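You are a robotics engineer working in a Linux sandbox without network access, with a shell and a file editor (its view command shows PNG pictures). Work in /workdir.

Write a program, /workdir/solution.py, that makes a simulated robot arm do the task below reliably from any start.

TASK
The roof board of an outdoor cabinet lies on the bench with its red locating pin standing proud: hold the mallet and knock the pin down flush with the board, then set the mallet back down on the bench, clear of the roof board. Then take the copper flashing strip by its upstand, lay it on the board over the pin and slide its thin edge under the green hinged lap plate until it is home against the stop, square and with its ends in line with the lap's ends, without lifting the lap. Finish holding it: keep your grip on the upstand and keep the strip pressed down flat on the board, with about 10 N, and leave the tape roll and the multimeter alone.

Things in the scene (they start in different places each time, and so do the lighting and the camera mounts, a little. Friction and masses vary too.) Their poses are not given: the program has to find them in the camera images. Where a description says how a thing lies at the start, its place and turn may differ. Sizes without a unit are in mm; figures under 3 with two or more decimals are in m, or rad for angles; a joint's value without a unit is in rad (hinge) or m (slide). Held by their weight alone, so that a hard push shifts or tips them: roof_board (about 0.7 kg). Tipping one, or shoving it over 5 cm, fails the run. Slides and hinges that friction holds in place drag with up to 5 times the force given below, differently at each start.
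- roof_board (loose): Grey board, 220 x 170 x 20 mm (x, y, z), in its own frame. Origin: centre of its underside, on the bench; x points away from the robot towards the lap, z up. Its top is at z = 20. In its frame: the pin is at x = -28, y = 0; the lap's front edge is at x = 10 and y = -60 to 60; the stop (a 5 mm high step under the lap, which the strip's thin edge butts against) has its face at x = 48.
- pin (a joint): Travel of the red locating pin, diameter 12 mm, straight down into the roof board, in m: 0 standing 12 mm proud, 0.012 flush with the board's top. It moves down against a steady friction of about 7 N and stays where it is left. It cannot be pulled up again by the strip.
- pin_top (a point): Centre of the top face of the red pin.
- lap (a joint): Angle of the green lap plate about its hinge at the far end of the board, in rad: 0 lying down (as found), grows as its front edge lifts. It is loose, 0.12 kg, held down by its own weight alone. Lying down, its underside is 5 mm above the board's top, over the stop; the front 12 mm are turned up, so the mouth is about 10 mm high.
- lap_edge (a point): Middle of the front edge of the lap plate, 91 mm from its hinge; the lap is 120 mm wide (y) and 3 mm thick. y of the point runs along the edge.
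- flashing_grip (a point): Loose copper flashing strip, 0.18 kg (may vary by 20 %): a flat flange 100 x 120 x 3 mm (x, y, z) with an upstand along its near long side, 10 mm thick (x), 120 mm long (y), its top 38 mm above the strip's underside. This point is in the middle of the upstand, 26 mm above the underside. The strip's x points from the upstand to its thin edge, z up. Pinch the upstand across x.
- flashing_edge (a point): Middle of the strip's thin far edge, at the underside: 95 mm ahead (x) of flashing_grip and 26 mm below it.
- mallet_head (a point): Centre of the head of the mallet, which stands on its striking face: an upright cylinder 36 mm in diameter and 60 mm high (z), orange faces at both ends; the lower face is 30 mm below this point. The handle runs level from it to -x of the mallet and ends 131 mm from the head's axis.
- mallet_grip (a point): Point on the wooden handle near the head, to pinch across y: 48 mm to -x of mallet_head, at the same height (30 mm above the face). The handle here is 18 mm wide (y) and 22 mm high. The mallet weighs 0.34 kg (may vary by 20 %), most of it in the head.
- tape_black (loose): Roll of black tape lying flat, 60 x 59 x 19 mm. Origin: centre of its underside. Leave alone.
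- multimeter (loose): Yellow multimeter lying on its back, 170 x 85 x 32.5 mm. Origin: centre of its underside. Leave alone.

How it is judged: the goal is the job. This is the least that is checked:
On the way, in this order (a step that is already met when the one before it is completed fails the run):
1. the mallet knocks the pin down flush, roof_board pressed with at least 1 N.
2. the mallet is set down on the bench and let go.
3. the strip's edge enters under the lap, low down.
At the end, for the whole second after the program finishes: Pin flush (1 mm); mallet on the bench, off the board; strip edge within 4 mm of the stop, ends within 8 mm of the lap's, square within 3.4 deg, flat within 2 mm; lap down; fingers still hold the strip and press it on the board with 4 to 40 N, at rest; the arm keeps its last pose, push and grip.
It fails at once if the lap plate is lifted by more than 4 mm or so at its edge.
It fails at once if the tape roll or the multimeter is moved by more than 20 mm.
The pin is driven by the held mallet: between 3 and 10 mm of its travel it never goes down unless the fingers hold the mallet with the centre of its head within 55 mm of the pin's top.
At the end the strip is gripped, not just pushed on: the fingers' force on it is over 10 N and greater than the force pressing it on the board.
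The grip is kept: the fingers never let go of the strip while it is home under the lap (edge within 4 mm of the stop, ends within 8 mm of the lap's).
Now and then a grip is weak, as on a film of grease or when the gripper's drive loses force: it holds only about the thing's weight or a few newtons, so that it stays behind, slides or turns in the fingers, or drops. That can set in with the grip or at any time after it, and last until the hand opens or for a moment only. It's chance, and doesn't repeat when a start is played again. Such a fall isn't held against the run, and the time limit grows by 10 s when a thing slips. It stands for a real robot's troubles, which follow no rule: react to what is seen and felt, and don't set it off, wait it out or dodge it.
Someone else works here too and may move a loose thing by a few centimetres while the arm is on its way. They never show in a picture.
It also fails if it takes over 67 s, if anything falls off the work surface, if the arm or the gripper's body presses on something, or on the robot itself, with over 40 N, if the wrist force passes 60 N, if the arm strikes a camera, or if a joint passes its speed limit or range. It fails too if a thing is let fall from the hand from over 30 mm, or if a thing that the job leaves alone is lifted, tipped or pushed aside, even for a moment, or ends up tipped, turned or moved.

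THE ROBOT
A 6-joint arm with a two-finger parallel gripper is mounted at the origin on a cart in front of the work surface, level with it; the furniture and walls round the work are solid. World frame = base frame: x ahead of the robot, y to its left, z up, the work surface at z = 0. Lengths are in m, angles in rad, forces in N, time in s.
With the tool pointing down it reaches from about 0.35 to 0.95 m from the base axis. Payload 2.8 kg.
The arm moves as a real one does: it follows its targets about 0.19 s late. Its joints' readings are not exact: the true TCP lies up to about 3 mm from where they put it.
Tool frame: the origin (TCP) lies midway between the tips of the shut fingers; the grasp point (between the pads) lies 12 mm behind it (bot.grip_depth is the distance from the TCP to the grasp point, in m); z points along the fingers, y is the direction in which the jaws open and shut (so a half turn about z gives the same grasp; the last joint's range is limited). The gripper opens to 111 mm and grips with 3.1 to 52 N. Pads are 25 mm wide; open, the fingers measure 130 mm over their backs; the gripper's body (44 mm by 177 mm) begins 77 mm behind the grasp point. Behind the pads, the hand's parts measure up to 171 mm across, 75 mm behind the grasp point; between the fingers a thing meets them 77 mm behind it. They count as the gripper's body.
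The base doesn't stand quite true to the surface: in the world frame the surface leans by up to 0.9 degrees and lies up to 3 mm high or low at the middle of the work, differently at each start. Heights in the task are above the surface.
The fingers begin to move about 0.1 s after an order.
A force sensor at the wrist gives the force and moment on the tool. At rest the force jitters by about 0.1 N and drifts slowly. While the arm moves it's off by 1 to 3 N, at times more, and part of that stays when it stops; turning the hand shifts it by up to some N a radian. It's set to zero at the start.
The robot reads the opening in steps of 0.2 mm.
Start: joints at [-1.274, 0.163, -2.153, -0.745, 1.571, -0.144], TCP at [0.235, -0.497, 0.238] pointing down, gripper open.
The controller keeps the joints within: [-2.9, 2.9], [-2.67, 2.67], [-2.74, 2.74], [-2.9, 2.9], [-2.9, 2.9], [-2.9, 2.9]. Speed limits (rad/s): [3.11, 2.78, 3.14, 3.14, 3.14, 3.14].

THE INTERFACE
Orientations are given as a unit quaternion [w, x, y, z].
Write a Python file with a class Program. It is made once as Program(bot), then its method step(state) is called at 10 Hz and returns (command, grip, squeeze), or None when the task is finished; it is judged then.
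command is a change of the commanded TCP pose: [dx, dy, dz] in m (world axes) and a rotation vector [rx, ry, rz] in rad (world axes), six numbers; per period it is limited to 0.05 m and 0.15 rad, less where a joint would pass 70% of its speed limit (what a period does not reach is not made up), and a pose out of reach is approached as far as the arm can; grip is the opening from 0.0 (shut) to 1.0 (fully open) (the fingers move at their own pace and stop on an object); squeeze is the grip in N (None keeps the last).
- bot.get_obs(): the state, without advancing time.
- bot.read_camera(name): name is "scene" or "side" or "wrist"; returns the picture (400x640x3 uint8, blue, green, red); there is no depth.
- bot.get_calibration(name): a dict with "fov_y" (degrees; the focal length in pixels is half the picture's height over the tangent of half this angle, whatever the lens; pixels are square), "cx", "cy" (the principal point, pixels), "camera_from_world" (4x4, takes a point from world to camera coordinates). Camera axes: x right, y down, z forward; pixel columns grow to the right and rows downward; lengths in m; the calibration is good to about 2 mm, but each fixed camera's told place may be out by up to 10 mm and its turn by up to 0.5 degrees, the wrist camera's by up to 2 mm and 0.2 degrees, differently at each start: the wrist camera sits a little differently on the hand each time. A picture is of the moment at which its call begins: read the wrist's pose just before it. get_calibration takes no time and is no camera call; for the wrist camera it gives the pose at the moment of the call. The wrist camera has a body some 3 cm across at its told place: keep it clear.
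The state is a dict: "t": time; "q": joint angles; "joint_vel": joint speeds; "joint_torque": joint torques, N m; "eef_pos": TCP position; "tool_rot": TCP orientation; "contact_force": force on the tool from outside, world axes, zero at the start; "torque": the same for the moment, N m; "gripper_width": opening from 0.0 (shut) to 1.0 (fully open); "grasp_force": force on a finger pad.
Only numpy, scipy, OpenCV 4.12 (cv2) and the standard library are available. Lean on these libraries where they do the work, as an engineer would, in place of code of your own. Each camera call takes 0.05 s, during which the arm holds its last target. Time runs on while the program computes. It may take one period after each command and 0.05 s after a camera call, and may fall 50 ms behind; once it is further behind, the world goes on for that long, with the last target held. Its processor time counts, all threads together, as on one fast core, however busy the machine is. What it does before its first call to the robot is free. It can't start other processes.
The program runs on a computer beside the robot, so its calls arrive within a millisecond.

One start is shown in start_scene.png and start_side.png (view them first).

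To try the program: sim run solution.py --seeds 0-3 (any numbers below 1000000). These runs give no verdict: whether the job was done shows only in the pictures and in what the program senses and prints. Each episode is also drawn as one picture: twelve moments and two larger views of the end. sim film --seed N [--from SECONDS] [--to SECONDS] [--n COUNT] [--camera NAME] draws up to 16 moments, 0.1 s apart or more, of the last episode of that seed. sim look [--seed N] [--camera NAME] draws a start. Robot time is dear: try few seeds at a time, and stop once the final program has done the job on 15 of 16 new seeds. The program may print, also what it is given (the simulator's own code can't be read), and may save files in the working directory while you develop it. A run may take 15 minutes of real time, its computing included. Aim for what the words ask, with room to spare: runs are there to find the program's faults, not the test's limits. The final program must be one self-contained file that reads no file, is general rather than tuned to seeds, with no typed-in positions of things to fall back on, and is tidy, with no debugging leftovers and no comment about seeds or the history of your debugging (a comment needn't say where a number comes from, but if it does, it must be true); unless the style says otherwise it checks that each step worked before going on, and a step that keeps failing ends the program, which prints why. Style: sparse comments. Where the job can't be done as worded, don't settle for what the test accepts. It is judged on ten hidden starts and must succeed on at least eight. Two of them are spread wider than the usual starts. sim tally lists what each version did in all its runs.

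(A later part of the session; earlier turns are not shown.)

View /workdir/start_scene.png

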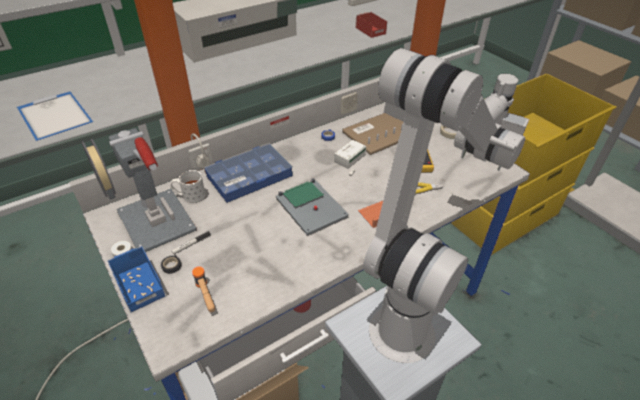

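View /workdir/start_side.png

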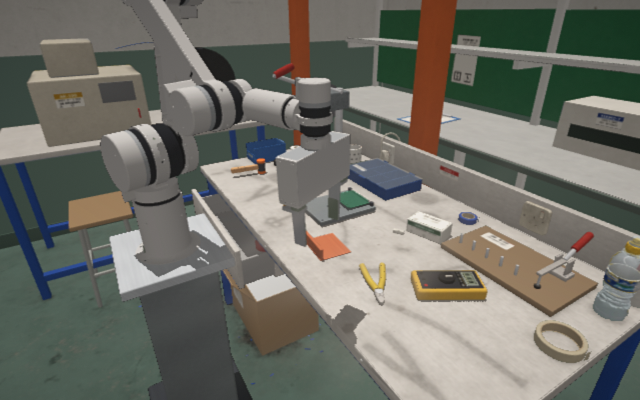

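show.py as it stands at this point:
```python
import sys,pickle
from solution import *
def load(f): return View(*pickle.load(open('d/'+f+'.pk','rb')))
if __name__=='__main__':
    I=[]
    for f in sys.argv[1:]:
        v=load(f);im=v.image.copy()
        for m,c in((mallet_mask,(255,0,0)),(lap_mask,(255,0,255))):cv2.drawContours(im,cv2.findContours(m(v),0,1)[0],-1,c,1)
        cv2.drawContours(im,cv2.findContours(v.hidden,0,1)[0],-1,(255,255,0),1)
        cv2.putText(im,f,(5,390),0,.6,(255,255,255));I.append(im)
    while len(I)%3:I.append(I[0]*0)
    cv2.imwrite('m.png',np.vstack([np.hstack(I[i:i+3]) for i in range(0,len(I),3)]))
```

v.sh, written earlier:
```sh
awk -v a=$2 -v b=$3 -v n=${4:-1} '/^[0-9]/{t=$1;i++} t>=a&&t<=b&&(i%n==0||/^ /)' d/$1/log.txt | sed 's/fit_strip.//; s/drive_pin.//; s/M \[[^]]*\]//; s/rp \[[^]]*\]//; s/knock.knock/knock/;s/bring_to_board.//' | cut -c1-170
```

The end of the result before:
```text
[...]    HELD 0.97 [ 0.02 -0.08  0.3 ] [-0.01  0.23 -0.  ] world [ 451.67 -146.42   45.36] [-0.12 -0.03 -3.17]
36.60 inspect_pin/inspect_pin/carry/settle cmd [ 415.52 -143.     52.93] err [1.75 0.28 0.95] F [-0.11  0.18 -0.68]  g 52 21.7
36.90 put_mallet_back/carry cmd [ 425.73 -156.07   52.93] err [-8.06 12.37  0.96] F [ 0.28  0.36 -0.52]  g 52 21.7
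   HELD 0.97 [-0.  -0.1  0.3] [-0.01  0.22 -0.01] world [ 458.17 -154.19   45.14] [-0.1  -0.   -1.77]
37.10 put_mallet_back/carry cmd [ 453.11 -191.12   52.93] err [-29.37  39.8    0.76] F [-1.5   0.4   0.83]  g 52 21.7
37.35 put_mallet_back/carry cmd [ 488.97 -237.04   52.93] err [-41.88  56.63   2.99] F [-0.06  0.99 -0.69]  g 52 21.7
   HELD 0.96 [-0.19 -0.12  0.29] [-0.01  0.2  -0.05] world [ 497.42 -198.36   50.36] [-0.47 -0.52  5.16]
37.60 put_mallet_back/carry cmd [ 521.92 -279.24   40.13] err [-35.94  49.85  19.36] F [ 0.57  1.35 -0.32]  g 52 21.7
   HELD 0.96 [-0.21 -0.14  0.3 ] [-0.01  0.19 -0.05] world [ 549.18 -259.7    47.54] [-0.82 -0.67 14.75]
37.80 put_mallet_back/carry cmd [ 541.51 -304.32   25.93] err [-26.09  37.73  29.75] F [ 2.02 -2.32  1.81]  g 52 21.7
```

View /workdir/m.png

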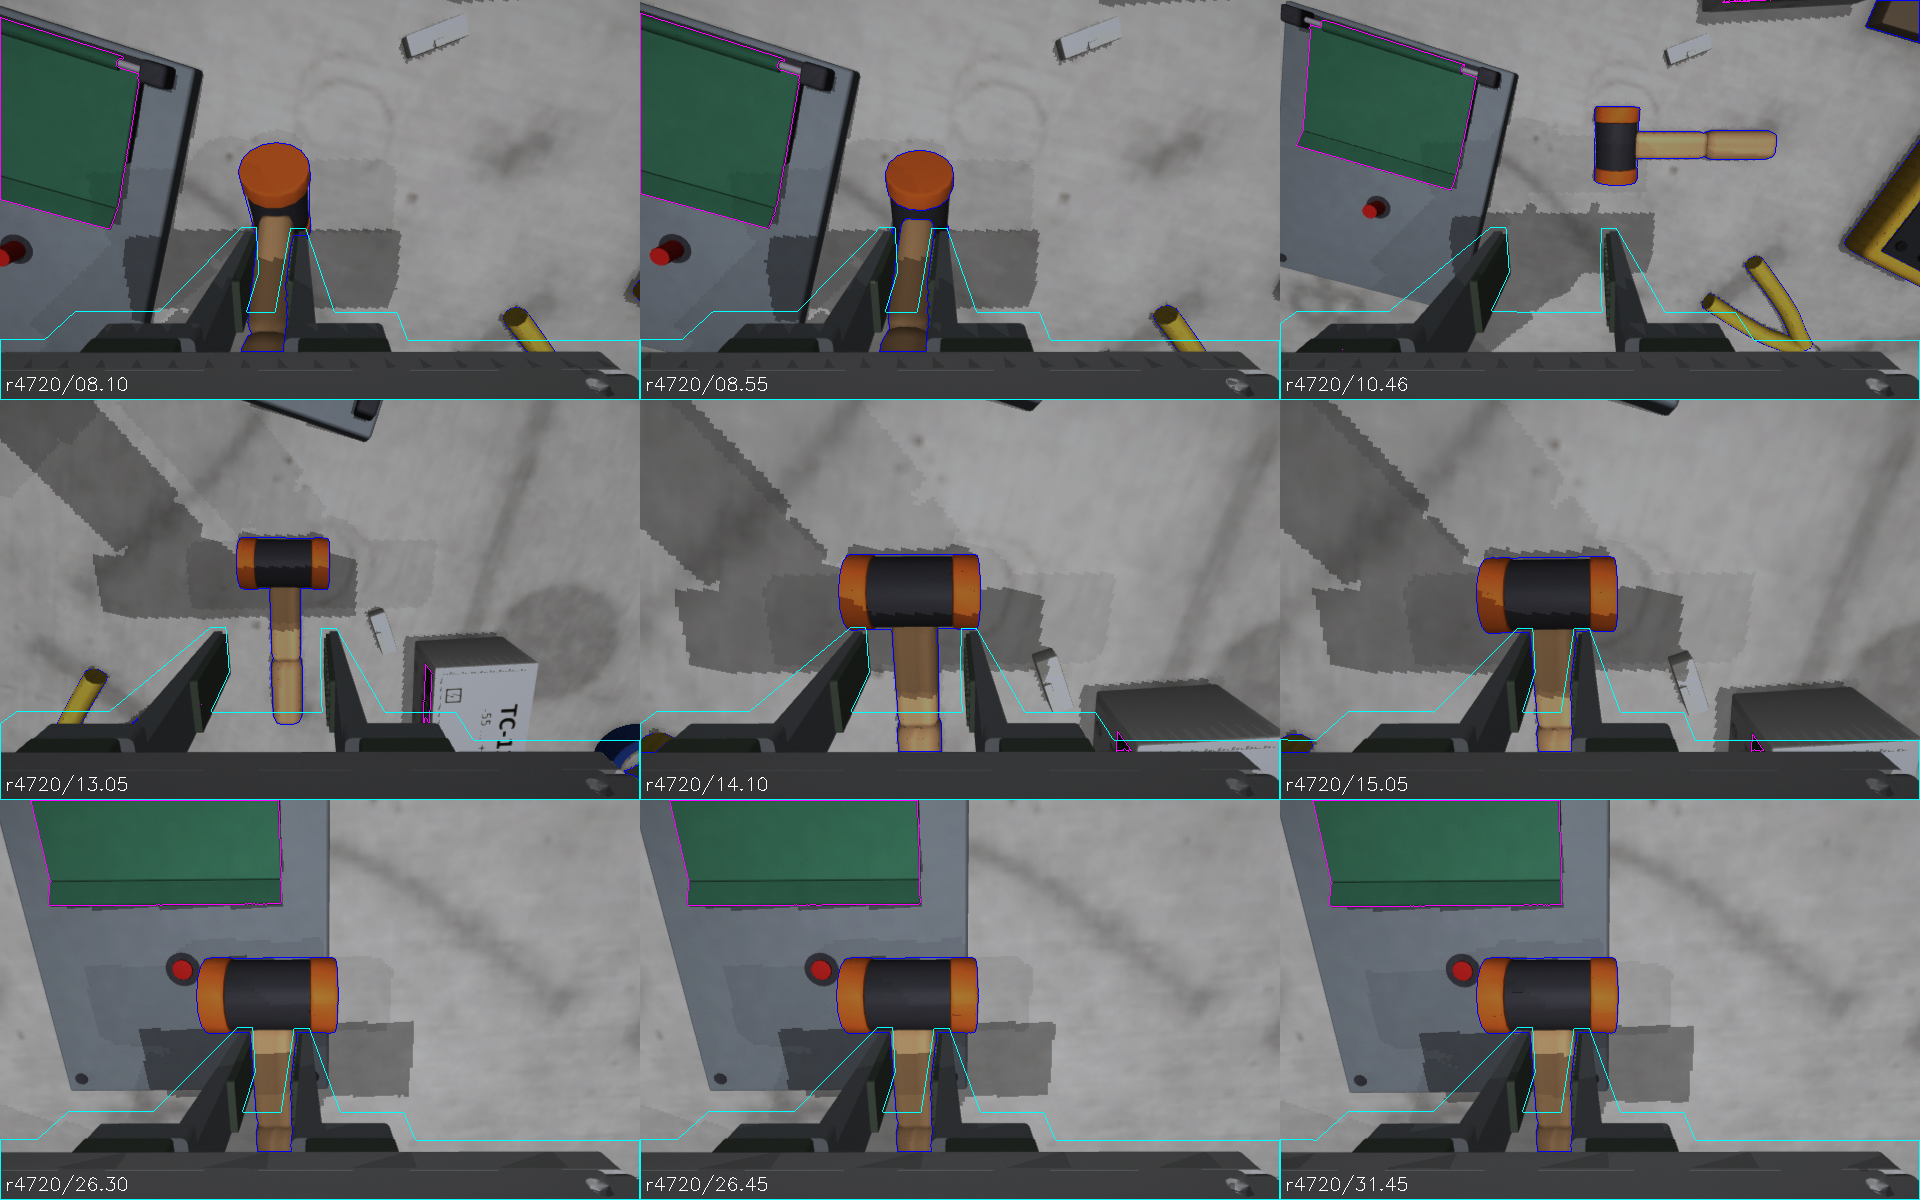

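```bash
cd /workdir; sh v.sh r4720 38 85 3 | cut -c1-165; python3 show.py $(ls d/r4720/*.pk | sed 's/^d.//;s/.pk//' | awk -F/ '$2>47.8 && $2<53' | head -3) $(ls d/r4720/*.pk | sed 's/^d.//;s/.pk//' | awk -F/ '($2>60)'|head -6)
```

View /workdir/m.png

```text
   HELD 0.97 [ 0.05 -0.06  0.35] [-0.01  0.16 -0.  ] world [ 576.94 -294.93   24.17] [-0.45 -0.32 20.49]
38.15 put_mallet_back/carry cmd [ 544.11 -307.66   25.93] err [-0.23  2.33  6.57] F [ 0.22 -0.09 -0.4 ]  g 52 21.7
   HELD 0.97 [ 0.02 -0.1   0.33] [-0.01  0.16 -0.01] world [ 579.39 -297.77   20.61] [-0.27 -0.21 21.2 ]
38.55 put_mallet_back/move cmd [ 544.06 -307.61   15.66] err [ 2.49 -0.99 12.41] F [-0.33  0.37  0.16]  g 52 21.7
38.85 put_mallet_back/move cmd [ 544.04 -307.59   12.24] err [ 0.89 -0.31  2.9 ] F [0.44 0.8  0.2 ]  g 52 21.7
39.15 put_mallet_back/touch_down cmd [ 544.04 -307.59   11.24] err [ 1.47 -1.11  1.37] F [ 0.22 -0.23 -0.09]  g 52 21.7
39.45 put_mallet_back/touch_down cmd [ 544.04 -307.59    9.74] err [ 2.38 -1.5   3.59] F [-0.13 -0.6  -0.12]  g 52 21.7
39.75 put_mallet_back/touch_down cmd [ 544.04 -307.59    8.24] err [ 2.   -1.18  2.48] F [ 0.03 -0.75 -0.67]  g 52 21.7
40.05 put_mallet_back/touch_down cmd [ 544.04 -307.59    6.74] err [ 2.11 -1.24  2.62] F [ 0.31 -0.32  1.6 ]  g 52 21.7
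40.35 put_mallet_back/release cmd [ 546.34 -308.99    9.15] err [ 0.98 -0.52  0.21] F [-0.77 -1.2   2.67]  g 52 21.7
   SPOT mallet True 0.96 [ 580.26 -298.76    0.49] [ 0.02  0.   21.04] TOPPLED
40.65 pick/rise/move cmd [ 546.34 -308.99   12.89] err [ 2.17 -0.7  -2.95] F [ 0.33 -0.42  3.36]  g 0 48.9
41.00 pick/rise/move cmd [ 546.34 -308.99   55.35] err [  2.48  -0.92 -40.75] F [ 1.67 -0.35  2.96]  g 0 50.0
41.30 pick/rise/move cmd [ 546.34 -308.99   84.72] err [  6.47  -3.86 -22.08] F [ 0.98 -0.67  2.27]  g 0 50.0
41.60 pick/move cmd [ 546.81 -281.33   84.72] err [  2.98 -29.3    1.64] F [ 0.81 -0.57  3.36]  g 0 50.0
41.90 pick/move cmd [ 548.12 -204.39   84.72] err [ -1.42 -71.84  -1.59] F [ 1.1  -1.25  2.98]  g 0 50.0
42.20 pick/move cmd [549.98 -94.94  84.72] err [   0.2  -101.17    0.24] F [ 0.72 -2.21  2.36]  g 0 50.0
42.50 pick/move cmd [551.99  23.16  84.72] err [   0.64 -110.2     0.57] F [ 0.08 -1.62  3.  ]  g 0 50.0
42.80 pick/move cmd [553.7  124.18  84.72] err [ -0.27 -95.16   0.69] F [ 1.62 -1.45  1.72]  g 0 50.0
43.10 pick/move cmd [554.76 186.08  84.72] err [  0.13 -59.42   5.41] F [-1.52 -0.52  4.6 ]  g 0 50.0
43.40 pick/move cmd [554.97 198.5   84.72] err [  0.42 -13.74   4.28] F [2.22 0.52 3.  ]  g 0 50.0
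   SPOT strip True 0.97 [556.   198.38   1.56] [ -0.14   0.12 -19.02] 
43.70 pick/move cmd [555.04 198.49  79.96] err [ 1.68 -1.94  6.14] F [ 0.71 -0.58  3.43]  g 0 50.0
44.05 pick/move cmd [555.74 198.41  31.35] err [ 1.44 -1.1  45.05] F [ 1.84 -1.25  3.6 ]  g 0 50.0
44.35 pick/move cmd [556.   198.38  13.56] err [-0.12 -1.31 14.55] F [-0.71 -0.67  2.36]  g 0 50.0
44.65 pick/move/settle cmd [556.   198.38  13.56] err [ 1.53 -0.98  1.02] F [ 0.99 -0.21  3.38]  g 0 50.0
   SPOT strip True 0.97 [555.99 198.47   1.06] [ -0.05   0.   -18.86] 
45.00 pick/move cmd [555.99 198.47  13.06] err [ 2.53 -0.88  2.42] F [ 0.42 -0.98  3.6 ]  g 0 50.0
45.30 pick/close cmd [555.99 198.47  13.06] err [ 2.05 -0.95  1.24] F [ 0.9  -0.72  3.25]  g 0 50.0
45.60 pick/close cmd [555.99 198.47  13.06] err [ 1.98 -1.    1.04] F [ 0.83 -0.7   3.62]  g 0 18.3
   HELD 0.98 [4.11 0.55 1.09] [-0.59  0.    0.05] world [560.11 197.64   2.15] [ -0.64  -0.14 -18.82]
45.95 pick/move cmd [555.99 198.47  23.56] err [ 2.43 -0.82 -9.23] F [ 0.61 -0.89  1.3 ]  g 52 9.7 cop [-5. 60.]  [-0.64 -0.14]
46.25 pick/move cmd [555.99 198.47  27.06] err [ 4.16 -0.47 -3.28] F [ 1.3  -1.11  1.01]  g 52 9.7 cop [-5. 60.]  [-0.56 -0.28]
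   HELD 0.98 [0.01 0.01 0.03] [-0.03  0.    0.  ] world [563.23 198.3   18.18] [ -0.46  -0.49 -18.82]
46.60 lay_strip/carry cmd [554.55 187.54  29.08] err [ 4.64 10.26 -0.19] F [ 1.19 -0.57  1.6 ]  g 52 9.7
   HELD 0.98 [-0.01 -0.02  0.  ] [ 0.01  0.   -0.  ] world [552.45 194.46  12.73] [ -0.94   0.35 -17.98]
46.95 lay_strip/carry cmd [521.34 135.66  41.12] err [ 22.02  44.71 -16.23] F [ 1.17 -1.14  0.07]  g 52 9.7
   HELD 0.98 [-0.01 -0.    0.  ] [ 0.02  0.   -0.01] world [526.23 150.12  17.15] [ -0.88   0.84 -15.85]
47.30 lay_strip/carry cmd [471.24  57.4   56.11] err [36.86 63.38 -9.56] F [ 1.32 -0.76 -0.16]  g 52 9.7
   HELD 0.98 [-0.05 -0.01 -0.03] [0.01 0.   0.01] world [483.1   77.57  42.02] [ -0.59   0.91 -11.74]
47.65 lay_strip/carry cmd [421.15 -20.86  56.12] err [36.81 62.31 -2.86] F [ 0.68 -0.78  1.04]  g 52 9.7
47.95 recover cmd [430.14  -1.68  53.46] err [-13.12 -20.21  -0.06] F [-1.59 -2.91  0.04]  g 3 9.9 cop [73.35 60.  ]  [-0.2   2.06]
48.25 recover/lower_slipped/move cmd [429.49  -2.14  51.8 ] err [-3.83 -2.67  1.62] F [-0.23 -0.31  1.71]  g 3 9.9 cop [62.76 60.  ]  [-0.28  1.93]
48.60 recover/lower_slipped/move cmd [425.66  -4.81  42.1 ] err [-0.12  1.89  6.22] F [ 0.15 -0.2   3.31]  g 3 10.4 cop [27.52 15.46]  [-0.42  2.33]
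48.90 recover/lower_slipped/move cmd [425.66  -4.81  42.1 ] err [-1.72  1.51 -2.41] F [ 0.81 -1.01  2.96]  g 3 12.6 cop [22.3 60. ]  [-0.5   2.33]
49.20 recover/lower_slipped/touch_down cmd [425.66  -4.81  40.6 ] err [-2.64 -0.39 -0.45] F [-0.33 -0.4   0.33]  g 3 12.6 cop [ 0.15 38.41]  [-0.5   2.23]
49.50 recover/lower_slipped/touch_down cmd [425.66  -4.81  39.1 ] err [-3.11 -0.78 -0.62] F [-0.4  -0.24  0.66]  g 3 13.0 cop [48.08 28.86]  [-0.52  2.28]
49.80 recover/lower_slipped/touch_down cmd [425.66  -4.81  37.6 ] err [-3.44 -0.8  -0.79] F [-1.08 -0.13  0.7 ]  g 3 13.7 cop [69.91 34.05]  [-0.53  2.32]
50.10 recover/release cmd [425.66  -4.81  37.1 ] err [-2.7  -0.93 -0.88] F [-3.99  1.4  11.31]  g 50 12.6 cop [ 82.41 -15.44]  [-0.55  2.12]
50.40 pick/rise/move cmd [425.66  -4.81  40.76] err [-3.46 -0.78 -5.71] F [-0.24 -0.61  0.24]  g 0 44.0
50.70 pick/rise/move cmd [425.66  -4.81  82.23] err [ -5.46  -0.38 -43.83] F [-0.97 -1.82  0.32]  g 0 50.0
51.00 pick/rise/move cmd [425.66  -4.81 110.93] err [ -5.23  -0.39 -30.65] F [-0.13 -0.78  0.23]  g 0 50.0
51.30 pick/move cmd [423.47  -5.15 110.93] err [-2.09 -0.37 -3.66] F [-0.49 -0.76  0.21]  g 0 50.0
51.60 pick/move/settle cmd [423.47  -5.15 110.93] err [-3.18 -1.57 -2.81] F [-0.08 -0.51  0.29]  g 0 50.0
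   SPOT strip True 0.96 [429.2   25.46  17.38] [-13.44  -4.61  -4.05] 
52.06 pick/move cmd [426.74  16.75 106.4 ] err [ -5.48 -23.35   3.38] F [-0.7  -1.05  1.03]  g 0 50.0
52.36 pick/move cmd [428.46  28.31 104.01] err [ -4.62 -12.75  -0.24] F [-1.25 -0.26 -0.23]  g 0 50.0
52.66 pick/move/settle cmd [428.46  28.31 104.01] err [-3.63 -1.53 -2.46] F [-1.2  -0.57  0.82]  g 0 50.0
   SPOT strip True 0.97 [429.33  26.09  18.47] [-14.03  -4.68  -4.16] 
53.13 pick/move cmd [428.51  28.6   75.27] err [-2.18 -1.19 26.46] F [ 0.12 -0.39  0.15]  g 0 50.0
53.43 pick/move cmd [428.59  29.02  33.74] err [-2.92 -1.2  36.53] F [-0.07 -0.71  0.7 ]  g 0 50.0
53.73 pick/move cmd [428.59  29.06  30.07] err [-9.65 -0.96 -0.89] F [-0.45 -1.51  1.  ]  g 0 50.0
   SPOT strip True 0.98 [429.44  25.83  18.95] [-13.72  -4.65  -4.07] 
54.03 pick/move cmd [428.7   28.74  30.57] err [-4.18 -0.45 -2.1 ] F [-0.25 -0.77 -0.04]  g 0 50.0
54.48 pick/move cmd [428.7   28.74  30.57] err [-2.99 -0.07 -1.68] F [-0.36 -0.65  0.49]  g 0 50.0
54.78 pick/close cmd [428.7   28.74  30.57] err [-3.03  0.68 -1.89] F [-0.18 -0.94  0.6 ]  g 0 42.4
55.08 pick/close cmd [428.7   28.74  30.57] err [-2.91 -0.22 -1.91] F [-0.56  0.05  2.  ]  g 52 9.7
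   HELD 0.98 [-1.2   0.13  0.16] [-0.11  0.    0.06] world [428.14  26.09  18.96] [-13.83  -4.33  -4.06]
55.43 pick/move cmd [428.7   28.74  44.57] err [ -2.63  -0.64 -15.5 ] F [-0.28 -1.06 -0.94]  g 52 9.7 cop [-5. 60.]  [-13.83  -4.37]
55.73 pick/move cmd [428.7   28.74  44.57] err [-0.61 -0.78 -1.01] F [ 0.11  0.14 -1.22]  g 52 9.7 cop [-5.   46.42]  [-13.81  -4.74]
   HELD 0.98 [ 0.02 -0.02 -0.37] [ 0.07 -0.    0.01] world [428.72  25.57  33.13] [-13.76  -4.43  -4.07]
56.08 lay_strip/carry cmd [428.7   28.74  51.64] err [-2.89 -0.77 -8.86] F [-0.68 -0.76 -1.56]  g 52 9.7
   HELD 0.98 [ 0.02 -0.    0.04] [ 0.01 -0.    0.01] world [426.45  25.54  34.48] [-13.79  -3.96  -4.07]
56.43 lay_strip/carry cmd [421.71  12.38  54.12] err [ 4.3  15.52 -2.6 ] F [ 0.51  0.55 -1.21]  g 52 9.7
   HELD 0.98 [ 0.01 -0.02 -0.03] [ 0.07 -0.   -0.01] world [422.08  17.07  40.18] [-12.5   -3.23  -3.82]
56.78 lay_strip/carry cmd [395.72 -48.52  54.4 ] err [15.06 48.86 -5.61] F [ 0.5  -0.06 -1.31]  g 52 9.7
   HELD 0.98 [-0.03 -0.01  0.1 ] [-0.03 -0.   -0.01] world [400.28 -33.95  40.18] [-6.41  0.05 -3.53]
57.13 lay_strip/carry cmd [380.99 -83.01  54.47] err [ 7.5  23.43 -2.51] F [-0.35 -2.86 -0.89]  g 52 9.7
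   HELD 0.98 [ 0.01 -0.01  0.05] [-0.04  0.   -0.03] world [381.36 -79.12  42.16] [-1.1   2.43 -3.4 ]
57.48 lay_strip/carry/settle cmd [380.99 -83.01  54.47] err [-3.14 -0.03 -1.84] F [-0.49 -1.35 -1.95]  g 52 9.7
   HELD 0.98 [-0.01  0.01  0.05] [-0.05  0.   -0.03] world [378.37 -82.82  41.51] [-0.32  2.84 -3.13]
   SPOT board True 0.96 [483.62 -86.81   3.2 ] [ 0.04  0.22 -2.89] 
57.83 lay_strip/move cmd [383.44 -82.04  38.97] err [-6.17 -0.88 12.46] F [-0.12 -0.73 -2.14]  g 26 9.9 cop [-5. 60.]  [-0.25  2.8 ]
58.13 lay_strip/move cmd [383.44 -82.04  38.97] err [-6.67 -0.03 -2.54] F [-1.9  -0.56  5.04]  g 26 10.2 cop [90.2  22.49]  [-0.07  2.86]
   HELD 0.97 [0.17 0.2  2.15] [ 0.06 -0.    0.06] world [380.96 -82.72  28.62] [-0.14  2.44 -2.91]
58.48 lay_strip/touch_down cmd [383.44 -82.04  37.97] err [-3.43 -1.32 -0.73] F [ 0.08 -0.23 -0.48]  g 26 9.9 cop [-5.   21.75]  [-0.24  2.35]
58.78 lay_strip/touch_down cmd [383.44 -82.04  36.47] err [-3.13 -1.46 -0.35] F [-1.02 -1.21  1.61]  g 26 10.2 cop [90.42 47.42]  [-0.25  2.31]
59.08 lay_strip cmd [383.44 -82.04  35.97] err [-3.26 -1.39 -1.58] F [-1.17 -0.98  3.41]  g 26 10.4 cop [38.84 30.29]  [-0.24  2.34]
   EDGE [-4.6  -2.08 16.63] [-0.23  2.33  0.03] 0.99
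59.43 slide_home/advance/nudge cmd [391.04 -80.29  36.  ] err [-9.08 -3.65 -1.66] F [-1.26 -0.16  2.26]  g 26 10.4 cop [ 75.38 -23.75]  [-0.3   2.15]
59.73 slide_home/advance/nudge cmd [398.6  -79.36  36.  ] err [-10.49  -2.94  -3.58] F [-1.54 -1.64  3.65]  g 26 10.4 cop [61.83 34.1 ]  [-0.27  2.3 ]
60.03 slide_home/advance/nudge cmd [406.09 -79.73  36.  ] err [-10.36  -1.91  -3.46] F [-1.53 -0.42  3.74]  g 26 10.2 cop [ 48.91 -14.06]  [-0.29  2.28]
60.33 slide_home/advance/nudge cmd [413.58 -80.1   36.  ] err [-10.41  -1.87  -3.54] F [-0.57 -1.09  3.39]  g 26 9.9 cop [-5.   33.43]  [-0.31  2.29]
60.63 slide_home/advance/nudge cmd [421.07 -80.48  36.  ] err [-10.42  -1.92  -3.62] F [-0.78 -1.06  3.73]  g 26 9.9 cop [-5.   29.98]  [-0.31  2.3 ]
   EDGE [27.74 -0.32 15.16] [-0.32  2.3   0.12] 0.83
60.98 slide_home/advance/nudge cmd [426.17 -80.59  36.  ] err [-7.3  -2.31 -3.71] F [-0.66 -1.07  1.93]  g 26 9.9 cop [-5.   49.89]  [-0.33  2.31]
61.28 slide_home/advance/nudge cmd [430.07 -80.73  36.  ] err [-7.22 -2.11 -3.88] F [-1.01 -1.09  2.12]  g 26 9.9 cop [-5.   42.59]  [-0.29  2.33]
61.58 slide_home/advance/nudge cmd [433.97 -80.91  36.  ] err [-7.55 -1.58 -3.9 ] F [-0.12 -1.33 -1.03]  g 26 9.9 cop [-5.   31.92]  [-0.25  2.44]
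61.88 slide_home/advance/nudge cmd [436.86 -82.04  36.  ] err [-6.12  0.2  -2.54] F [ 0.47 -1.37 -4.85]  g 26 9.9 cop [-5. 60.]  [-0.22  2.41]
62.18 slide_home/advance/nudge cmd [437.89 -82.57  36.  ] err [-4.32 -0.11 -2.2 ] F [ 1.   -1.38 -5.57]  g 26 9.9 cop [-5. 60.]  [-0.24  2.38]
62.48 slide_home/advance/nudge cmd [438.93 -82.62  36.  ] err [-4.2  -0.47 -2.15] F [ 0.69 -1.18 -5.35]  g 26 9.9 cop [-5.   58.28]  [-0.24  2.38]
62.78 slide_home/advance/nudge cmd [439.98 -82.68  36.  ] err [-4.32 -0.66 -2.19] F [-1.09 -0.97 -4.81]  g 26 9.9 cop [-5.   37.13]  [-0.2   2.38]
63.08 press_home/lower_heel cmd [435.2  -82.87  36.  ] err [ 0.51 -0.49 -2.44] F [-3.53 -0.67 -4.58]  g 17 9.9 cop [-5.   21.39]  [-0.19  2.45]
63.38 press_home/lower_heel/nudge cmd [435.2  -82.87  35.44] err [-1.36  0.25 -0.77] F [ 1.41 -1.12 -6.06]  g 17 9.9 cop [-5.   40.33]  [-0.24  2.23]
63.68 press_home/lower_heel/nudge cmd [435.2  -82.87  34.78] err [-1.72  0.2   0.38] F [ 1.16 -1.49 -5.6 ]  g 17 9.9 cop [-5. 60.]  [-0.28  2.13]
63.98 press_home/lower_heel/nudge cmd [435.2  -82.87  34.32] err [-2.94 -0.63 -1.42] F [ 1.01 -1.38 -5.42]  g 17 9.9 cop [-5. 60.]  [-0.21  2.32]
64.28 press_home/lower_heel/nudge cmd [435.2  -82.87  33.96] err [-3.03 -0.68 -1.57] F [ 0.49 -1.07 -3.52]  g 17 9.9 cop [-5.   32.36]  [-0.21  2.32]
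64.58 press_home/lower_heel/nudge cmd [435.2  -82.87  33.6 ] err [-3.12 -0.67 -1.63] F [-0.26 -1.35 -1.84]  g 17 9.9 cop [15.81 37.77]  [-0.21  2.33]
64.88 press_home/lower_heel/nudge cmd [435.2  -82.87  33.24] err [-3.01 -0.71 -1.5 ] F [-1.47 -0.69  3.06]  g 17 9.9 cop [24.11 17.62]  [-0.22  2.3 ]
65.18 press_home/lower_heel/nudge cmd [435.2  -82.87  33.5 ] err [-2.85 -0.75 -1.86] F [-2.33 -0.36  7.33]  g 17 9.9 cop [13.05 16.18]  [-0.23  2.25]
65.48 press_home/lower_heel cmd [435.2  -82.87  33.5 ] err [-2.78 -0.8  -1.87] F [-2.   -0.39  7.88]  g 17 9.9 cop [ 5.4  15.89]  [-0.24  2.24]
65.78 press_home cmd [435.2  -82.87  33.5 ] err [-2.78 -0.79 -1.86] F [-1.59 -0.13  7.87]  g 26 9.9 cop [19.14  7.75]  [-0.24  2.24]
66.08 press_home cmd [435.2  -82.87  33.5 ] err [-2.78 -0.77 -1.87] F [-1.68 -0.35  8.39]  g 40 9.9 cop [26.73 12.2 ]  [-0.23  2.23]
66.38 press_home cmd [435.2  -82.87  33.5 ] err [-2.75 -0.8  -1.85] F [-1.62 -0.26  8.41]  g 44 9.7 cop [29.79 11.52]  [-0.24  2.23]
   EDGE [44.89 -0.46 14.81] [-0.24  2.23  0.13] 0.88
66.73 regrip_strip/move cmd [431.74 -82.82  33.23] err [ 0.71 -0.83 -1.58] F [-1.51 -0.45  8.35]  g 50 9.7 cop [29.37 17.34]  [-0.23  2.23]
67.03 regrip_strip/move cmd [418.89 -82.65  32.23] err [ 9.41 -0.94 -0.38] F [ 3.65 -1.75  4.47]  g 50 9.7 cop [-5. 60.]  [-0.27  2.2 ]
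67.33 regrip_strip/move cmd [411.6  -82.56  31.66] err [ 5.59 -1.23 -0.21] F [ 4.43 -1.08  9.2 ]  g 50 9.7 cop [32.03 21.75]  [-0.42  2.15]
67.63 regrip_strip/move cmd [411.6  -82.56  31.66] err [-0.47 -1.18 -0.65] F [ 4.57 -0.73  9.01]  g 50 9.9 cop [51.17 25.72]  [-0.47  2.17]
67.93 regrip_strip cmd [411.6  -82.56  31.66] err [-2.54 -1.13 -1.33] F [ 0.73 -0.75 -2.71]  g 0 17.5 cop [-5.    8.45]  [-0.55  2.4 ]
68.23 regrip_strip/move cmd [408.65 -83.54  32.48] err [-0.   -0.   -2.53] F [ 0.9  -0.92 -2.98]  g 0 27.6 cop [-5.  22.3]  [-0.53  2.47]
68.53 regrip_strip/move cmd [408.65 -83.54  32.48] err [-3.91 -0.06 -3.86] F [ 1.05 -0.96 -3.2 ]  g 0 27.9 cop [-5.   24.61]  [-0.65  3.01]
68.83 regrip_strip/close cmd [404.35 -83.86  28.5 ] err [ 0.33 -0.25  0.67] F [ 1.04 -1.01 -2.94]  g 0 20.1 cop [-5.   16.76]  [-0.72  2.99]
69.13 regrip_strip/ease_up/nudge cmd [404.35 -83.86  29.  ] err [ 1.05 -0.53  1.44] F [-0.02 -0.06  0.76]  g 25 10.2 cop [-5.   55.08]  [-0.77  2.82]
69.43 regrip_strip/ease_up/nudge cmd [404.35 -83.86  29.75] err [ 1.03 -0.54  1.09] F [ 1.49 -1.13 -3.46]  g 25 10.2 cop [-5.   42.56]  [-0.76  2.85]
69.73 regrip_strip/ease_up/nudge cmd [404.35 -83.86  30.5 ] err [ 1.15 -0.57  1.1 ] F [ 0.87 -0.33 -4.23]  g 25 9.9 cop [-5.   -9.89]  [-0.76  2.84]
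   EDGE [16.25 -2.24 14.48] [-0.76  2.88 -0.08] 0.88
70.03 slide_home/advance/nudge cmd [406.67 -83.36  30.7 ] err [-1.65 -0.89  1.6 ] F [ 1.   -1.15 -4.27]  g 26 9.9 cop [-5.   46.76]  [-0.76  2.88]
70.38 slide_home/advance/nudge cmd [414.23 -81.35  30.27] err [-6.35 -3.96  4.17] F [ 1.02 -1.73 -5.36]  g 26 9.9 cop [-5. 60.]  [-0.99  2.11]
70.68 slide_home/advance/nudge cmd [421.79 -80.39  30.27] err [-6.95 -2.68  2.4 ] F [ 0.38 -1.9  -5.22]  g 26 9.9 cop [-5. 60.]  [-0.87  1.68]
   EDGE [31.36  2.13 14.57] [-0.75  1.93 -0.12] 0.88
71.03 slide_home/advance/nudge cmd [426.79 -82.43  30.27] err [-3.38  1.42  0.61] F [ 0.5  -1.03 -2.83]  g 26 9.9 cop [-5.  36.9]  [-0.76  1.91]
71.33 slide_home/advance/nudge cmd [430.61 -84.08  30.27] err [-2.63  1.65  1.58] F [ 0.72 -0.98 -4.84]  g 26 9.9 cop [-5.   27.39]  [-0.74  1.81]
71.63 slide_home/advance/nudge cmd [433.55 -84.47  30.27] err [-1.55  0.51  1.78] F [ 1.09 -0.71 -5.08]  g 26 9.9 cop [-5.   -5.95]  [-0.75  1.78]
71.93 slide_home/advance/nudge cmd [434.62 -84.07  30.27] err [-0.03 -0.84  1.85] F [ 1.01 -1.4  -5.34]  g 26 9.9 cop [-5. 60.]  [-0.75  1.77]
72.23 slide_home/advance/nudge cmd [435.71 -83.24  30.27] err [-0.36 -1.84  1.7 ] F [-0.75 -1.26 -4.85]  g 26 9.9 cop [-5.   22.72]  [-0.75  1.81]
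72.53 press_home/lower_heel cmd [435.03 -83.79  30.27] err [ 0.87 -0.05  1.56] F [-3.4  -1.81 -5.08]  g 17 9.9 cop [-5.   51.04]  [-0.74  1.85]
72.83 regrip_strip/move cmd [431.7  -83.61  30.43] err [ 4.19 -0.17  1.39] F [-4.63 -0.89 -3.42]  g 5 9.9 cop [-5. 60.]  [-0.74  1.85]
73.13 regrip_strip/move cmd [419.33 -82.96  31.46] err [16.15 -0.64  1.65] F [ 2.89 -0.76 -3.46]  g 5 10.2 cop [ -5.   -23.56]  [-0.82  1.58]
73.43 regrip_strip/move cmd [412.32 -82.59  32.05] err [9.99 0.36 3.73] F [ 0.59 -0.77 -3.81]  g 5 9.9 cop [-5.   17.51]  [-0.86  1.41]
73.73 regrip_strip/move cmd [412.32 -82.59  32.05] err [ 1.96 -0.28  2.14] F [ 1.55 -0.98 -2.62]  g 5 10.2 cop [-5.   27.42]  [-0.81  1.71]
74.03 regrip_strip cmd [412.32 -82.59  32.05] err [ 1.05 -0.38  1.89] F [ 1.22 -0.83 -3.1 ]  g 0 17.7 cop [-5.   23.05]  [-0.84  1.78]
74.33 regrip_strip/move cmd [413.32 -82.96  32.48] err [-0.04 -0.05  1.36] F [ 0.99 -0.75 -3.08]  g 0 27.6 cop [-5.   11.04]  [-0.84  1.8 ]
74.63 regrip_strip/close cmd [413.32 -82.96  32.48] err [ 0.62 -0.28  1.65] F [ 0.73 -0.93 -3.04]  g 0 27.9 cop [-5.   30.78]  [-0.89  1.62]
74.93 regrip_strip/close cmd [413.32 -82.96  32.48] err [ 0.83 -0.55  1.88] F [ 0.65 -0.25  4.54]  g 26 9.9 cop [-5.   22.84]  [-0.95  1.57]
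75.23 regrip_strip/ease_up/nudge cmd [413.32 -82.96  33.23] err [ 1.   -0.6   1.31] F [ 0.64 -0.29  0.57]  g 26 9.9 cop [-5.   52.55]  [-0.96  1.52]
75.53 regrip_strip/ease_up/nudge cmd [413.32 -82.96  33.98] err [ 0.98 -0.58  0.55] F [ 0.4  -0.07  0.47]  g 26 9.9 cop [-5.   37.93]  [-0.96  1.53]
75.83 regrip_strip/ease_up/nudge cmd [413.32 -82.96  34.73] err [ 0.5  -0.41  0.3 ] F [ 1.03 -0.84 -4.51]  g 26 9.9 cop [-5.   23.67]  [-0.91  1.68]
76.13 regrip_strip/ease_up/nudge cmd [413.32 -82.96  36.46] err [ 0.99 -0.61  0.  ] F [ 0.79 -0.85 -5.42]  g 26 9.9 cop [-5.   22.48]  [-0.94  1.59]
   EDGE [26.69  0.4  21.51] [-0.95  1.58  0.03] 0.89
76.48 slide_home/advance/nudge cmd [420.85 -83.55  36.81] err [-7.67  0.4   0.67] F [ 1.04 -1.02 -5.38]  g 26 9.9 cop [-5.   22.91]  [-0.83  1.93]
   EDGE [30.   -1.05 22.49] [-0.84  1.92 -0.34] 0.86
76.83 slide_home/advance/nudge cmd [425.96 -83.39  36.81] err [-3.76 -1.72  1.61] F [ 1.3  -1.56 -6.61]  g 26 9.9 cop [-5.   56.32]  [-0.87  1.84]
77.13 slide_home/advance/nudge cmd [429.83 -84.14  36.81] err [-2.78  0.29  1.7 ] F [ 0.48 -1.07 -6.12]  g 26 9.9 cop [-5.  19.2]  [-0.89  1.8 ]
77.43 slide_home/advance/nudge cmd [432.74 -85.06  36.81] err [-1.63  0.51  1.79] F [ 0.58 -1.16 -5.91]  g 26 9.9 cop [-5.   39.02]  [-0.89  1.79]
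77.73 slide_home/advance/nudge cmd [433.79 -85.11  36.81] err [-0.03 -0.19  1.83] F [ 0.72 -0.51 -6.43]  g 26 9.9 cop [ -5.   -31.54]  [-0.9   1.78]
78.03 slide_home/advance/nudge cmd [434.84 -85.16  36.81] err [-0.   -0.38  1.81] F [ 0.65 -1.44 -5.99]  g 26 9.9 cop [-5. 60.]  [-0.93  1.79]
78.33 slide_home/advance/nudge cmd [435.89 -85.21  36.81] err [-0.13 -0.34  1.76] F [-0.73 -0.74 -5.99]  g 26 9.9 cop [-5.   23.34]  [-0.93  1.81]
78.63 press_home/lower_heel cmd [435.35 -85.34  36.81] err [ 0.97 -0.27  1.7 ] F [-2.03 -0.35 -6.32]  g 17 9.9 cop [-5.   26.32]  [-0.93  1.82]
78.93 press_home/lower_heel/nudge cmd [435.35 -85.34  36.15] err [ 0.94 -0.24  2.35] F [-1.92 -0.66 -6.13]  g 17 9.9 cop [-5. 60.]  [-0.92  1.83]
79.23 press_home/lower_heel/nudge cmd [435.35 -85.34  35.49] err [ 0.93 -0.25  3.  ] F [-2.21 -0.42 -6.06]  g 17 9.9 cop [-5.   32.09]  [-0.92  1.83]
79.53 press_home/lower_heel/nudge cmd [435.35 -85.34  34.83] err [ 1.44 -0.44  3.66] F [-2.33 -1.14 -5.09]  g 17 9.9 cop [-5. 60.]  [-0.97  1.69]
79.83 press_home/lower_heel/nudge cmd [435.35 -85.34  34.17] err [ 1.25 -0.34  2.68] F [ 0.64 -1.52 -4.82]  g 17 9.9 cop [-5. 60.]  [-0.94  1.75]
80.13 press_home/lower_heel/nudge cmd [435.35 -85.34  33.51] err [ 1.35 -0.38  2.62] F [ 0.76 -1.05 -4.92]  g 17 9.9 cop [-5.   43.26]  [-0.95  1.74]
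80.43 press_home/lower_heel/nudge cmd [435.35 -85.34  32.85] err [ 1.27 -0.35  2.59] F [ 0.6  -0.85 -4.08]  g 17 9.9 cop [-5.   17.03]  [-0.94  1.75]
80.73 press_home/lower_heel/nudge cmd [435.35 -85.34  32.19] err [ 1.18 -0.31  2.62] F [-0.73 -0.85 -1.3 ]  g 17 9.9 cop [-5.   44.04]  [-0.94  1.75]
81.03 press_home/lower_heel/nudge cmd [435.35 -85.34  32.35] err [ 1.14 -0.33  1.95] F [-9.65  1.8  10.53]  g 17 9.9 cop [10.91  3.33]  [-0.96  1.73]
81.33 press_home/lower_heel cmd [435.35 -85.34  32.35] err [ 1.12 -0.34  1.8 ] F [-9.64  1.37 10.6 ]  g 17 9.9 cop [8.85 6.89]  [-0.95  1.74]
81.63 press_home cmd [435.35 -85.34  32.35] err [ 1.12 -0.31  1.82] F [-10.3    1.54  11.55]  g 26 9.9 cop [19.56  5.23]  [-0.96  1.74]
81.93 press_home cmd [435.35 -85.34  32.35] err [ 1.13 -0.3   1.82] F [-10.56   1.53  11.61]  g 26 9.9 cop [24.82  6.85]  [-0.95  1.73]
82.23 press_home cmd [435.35 -85.34  32.35] err [ 1.1  -0.31  1.8 ] F [-10.3    1.55  11.79]  g 26 9.9 cop [19.36  6.66]  [-0.95  1.74]
   EDGE [48.24 -0.31 18.84] [-0.95  1.74  0.15] 0.93
82.58  cmd [435.35 -85.34  32.35] err [ 1.15 -0.31  1.82] F [-10.49   1.72  11.67]  g 26 9.9 cop [22.25  3.55]  [-0.95  1.73]
82.88  cmd [435.35 -85.34  32.35] err [ 1.09 -0.3   1.79] F [-10.4    1.66  11.87]  g 26 9.9 cop [21.88  5.36]  [-0.95  1.74]
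83.18  cmd [435.35 -85.34  32.35] err [ 1.13 -0.31  1.82] F [-10.29   1.55  11.73]  g 26 9.9 cop [19.25  5.4 ]  [-0.95  1.73]
83.48  cmd [435.35 -85.34  32.35] err [ 1.1  -0.34  1.82] F [-10.34   1.51  11.91]  g 26 9.9 cop [19.67  8.12]  [-0.95  1.74]
   EDGE [48.17 -0.28 19.  ] [-0.95  1.74  0.13] 0.93
```

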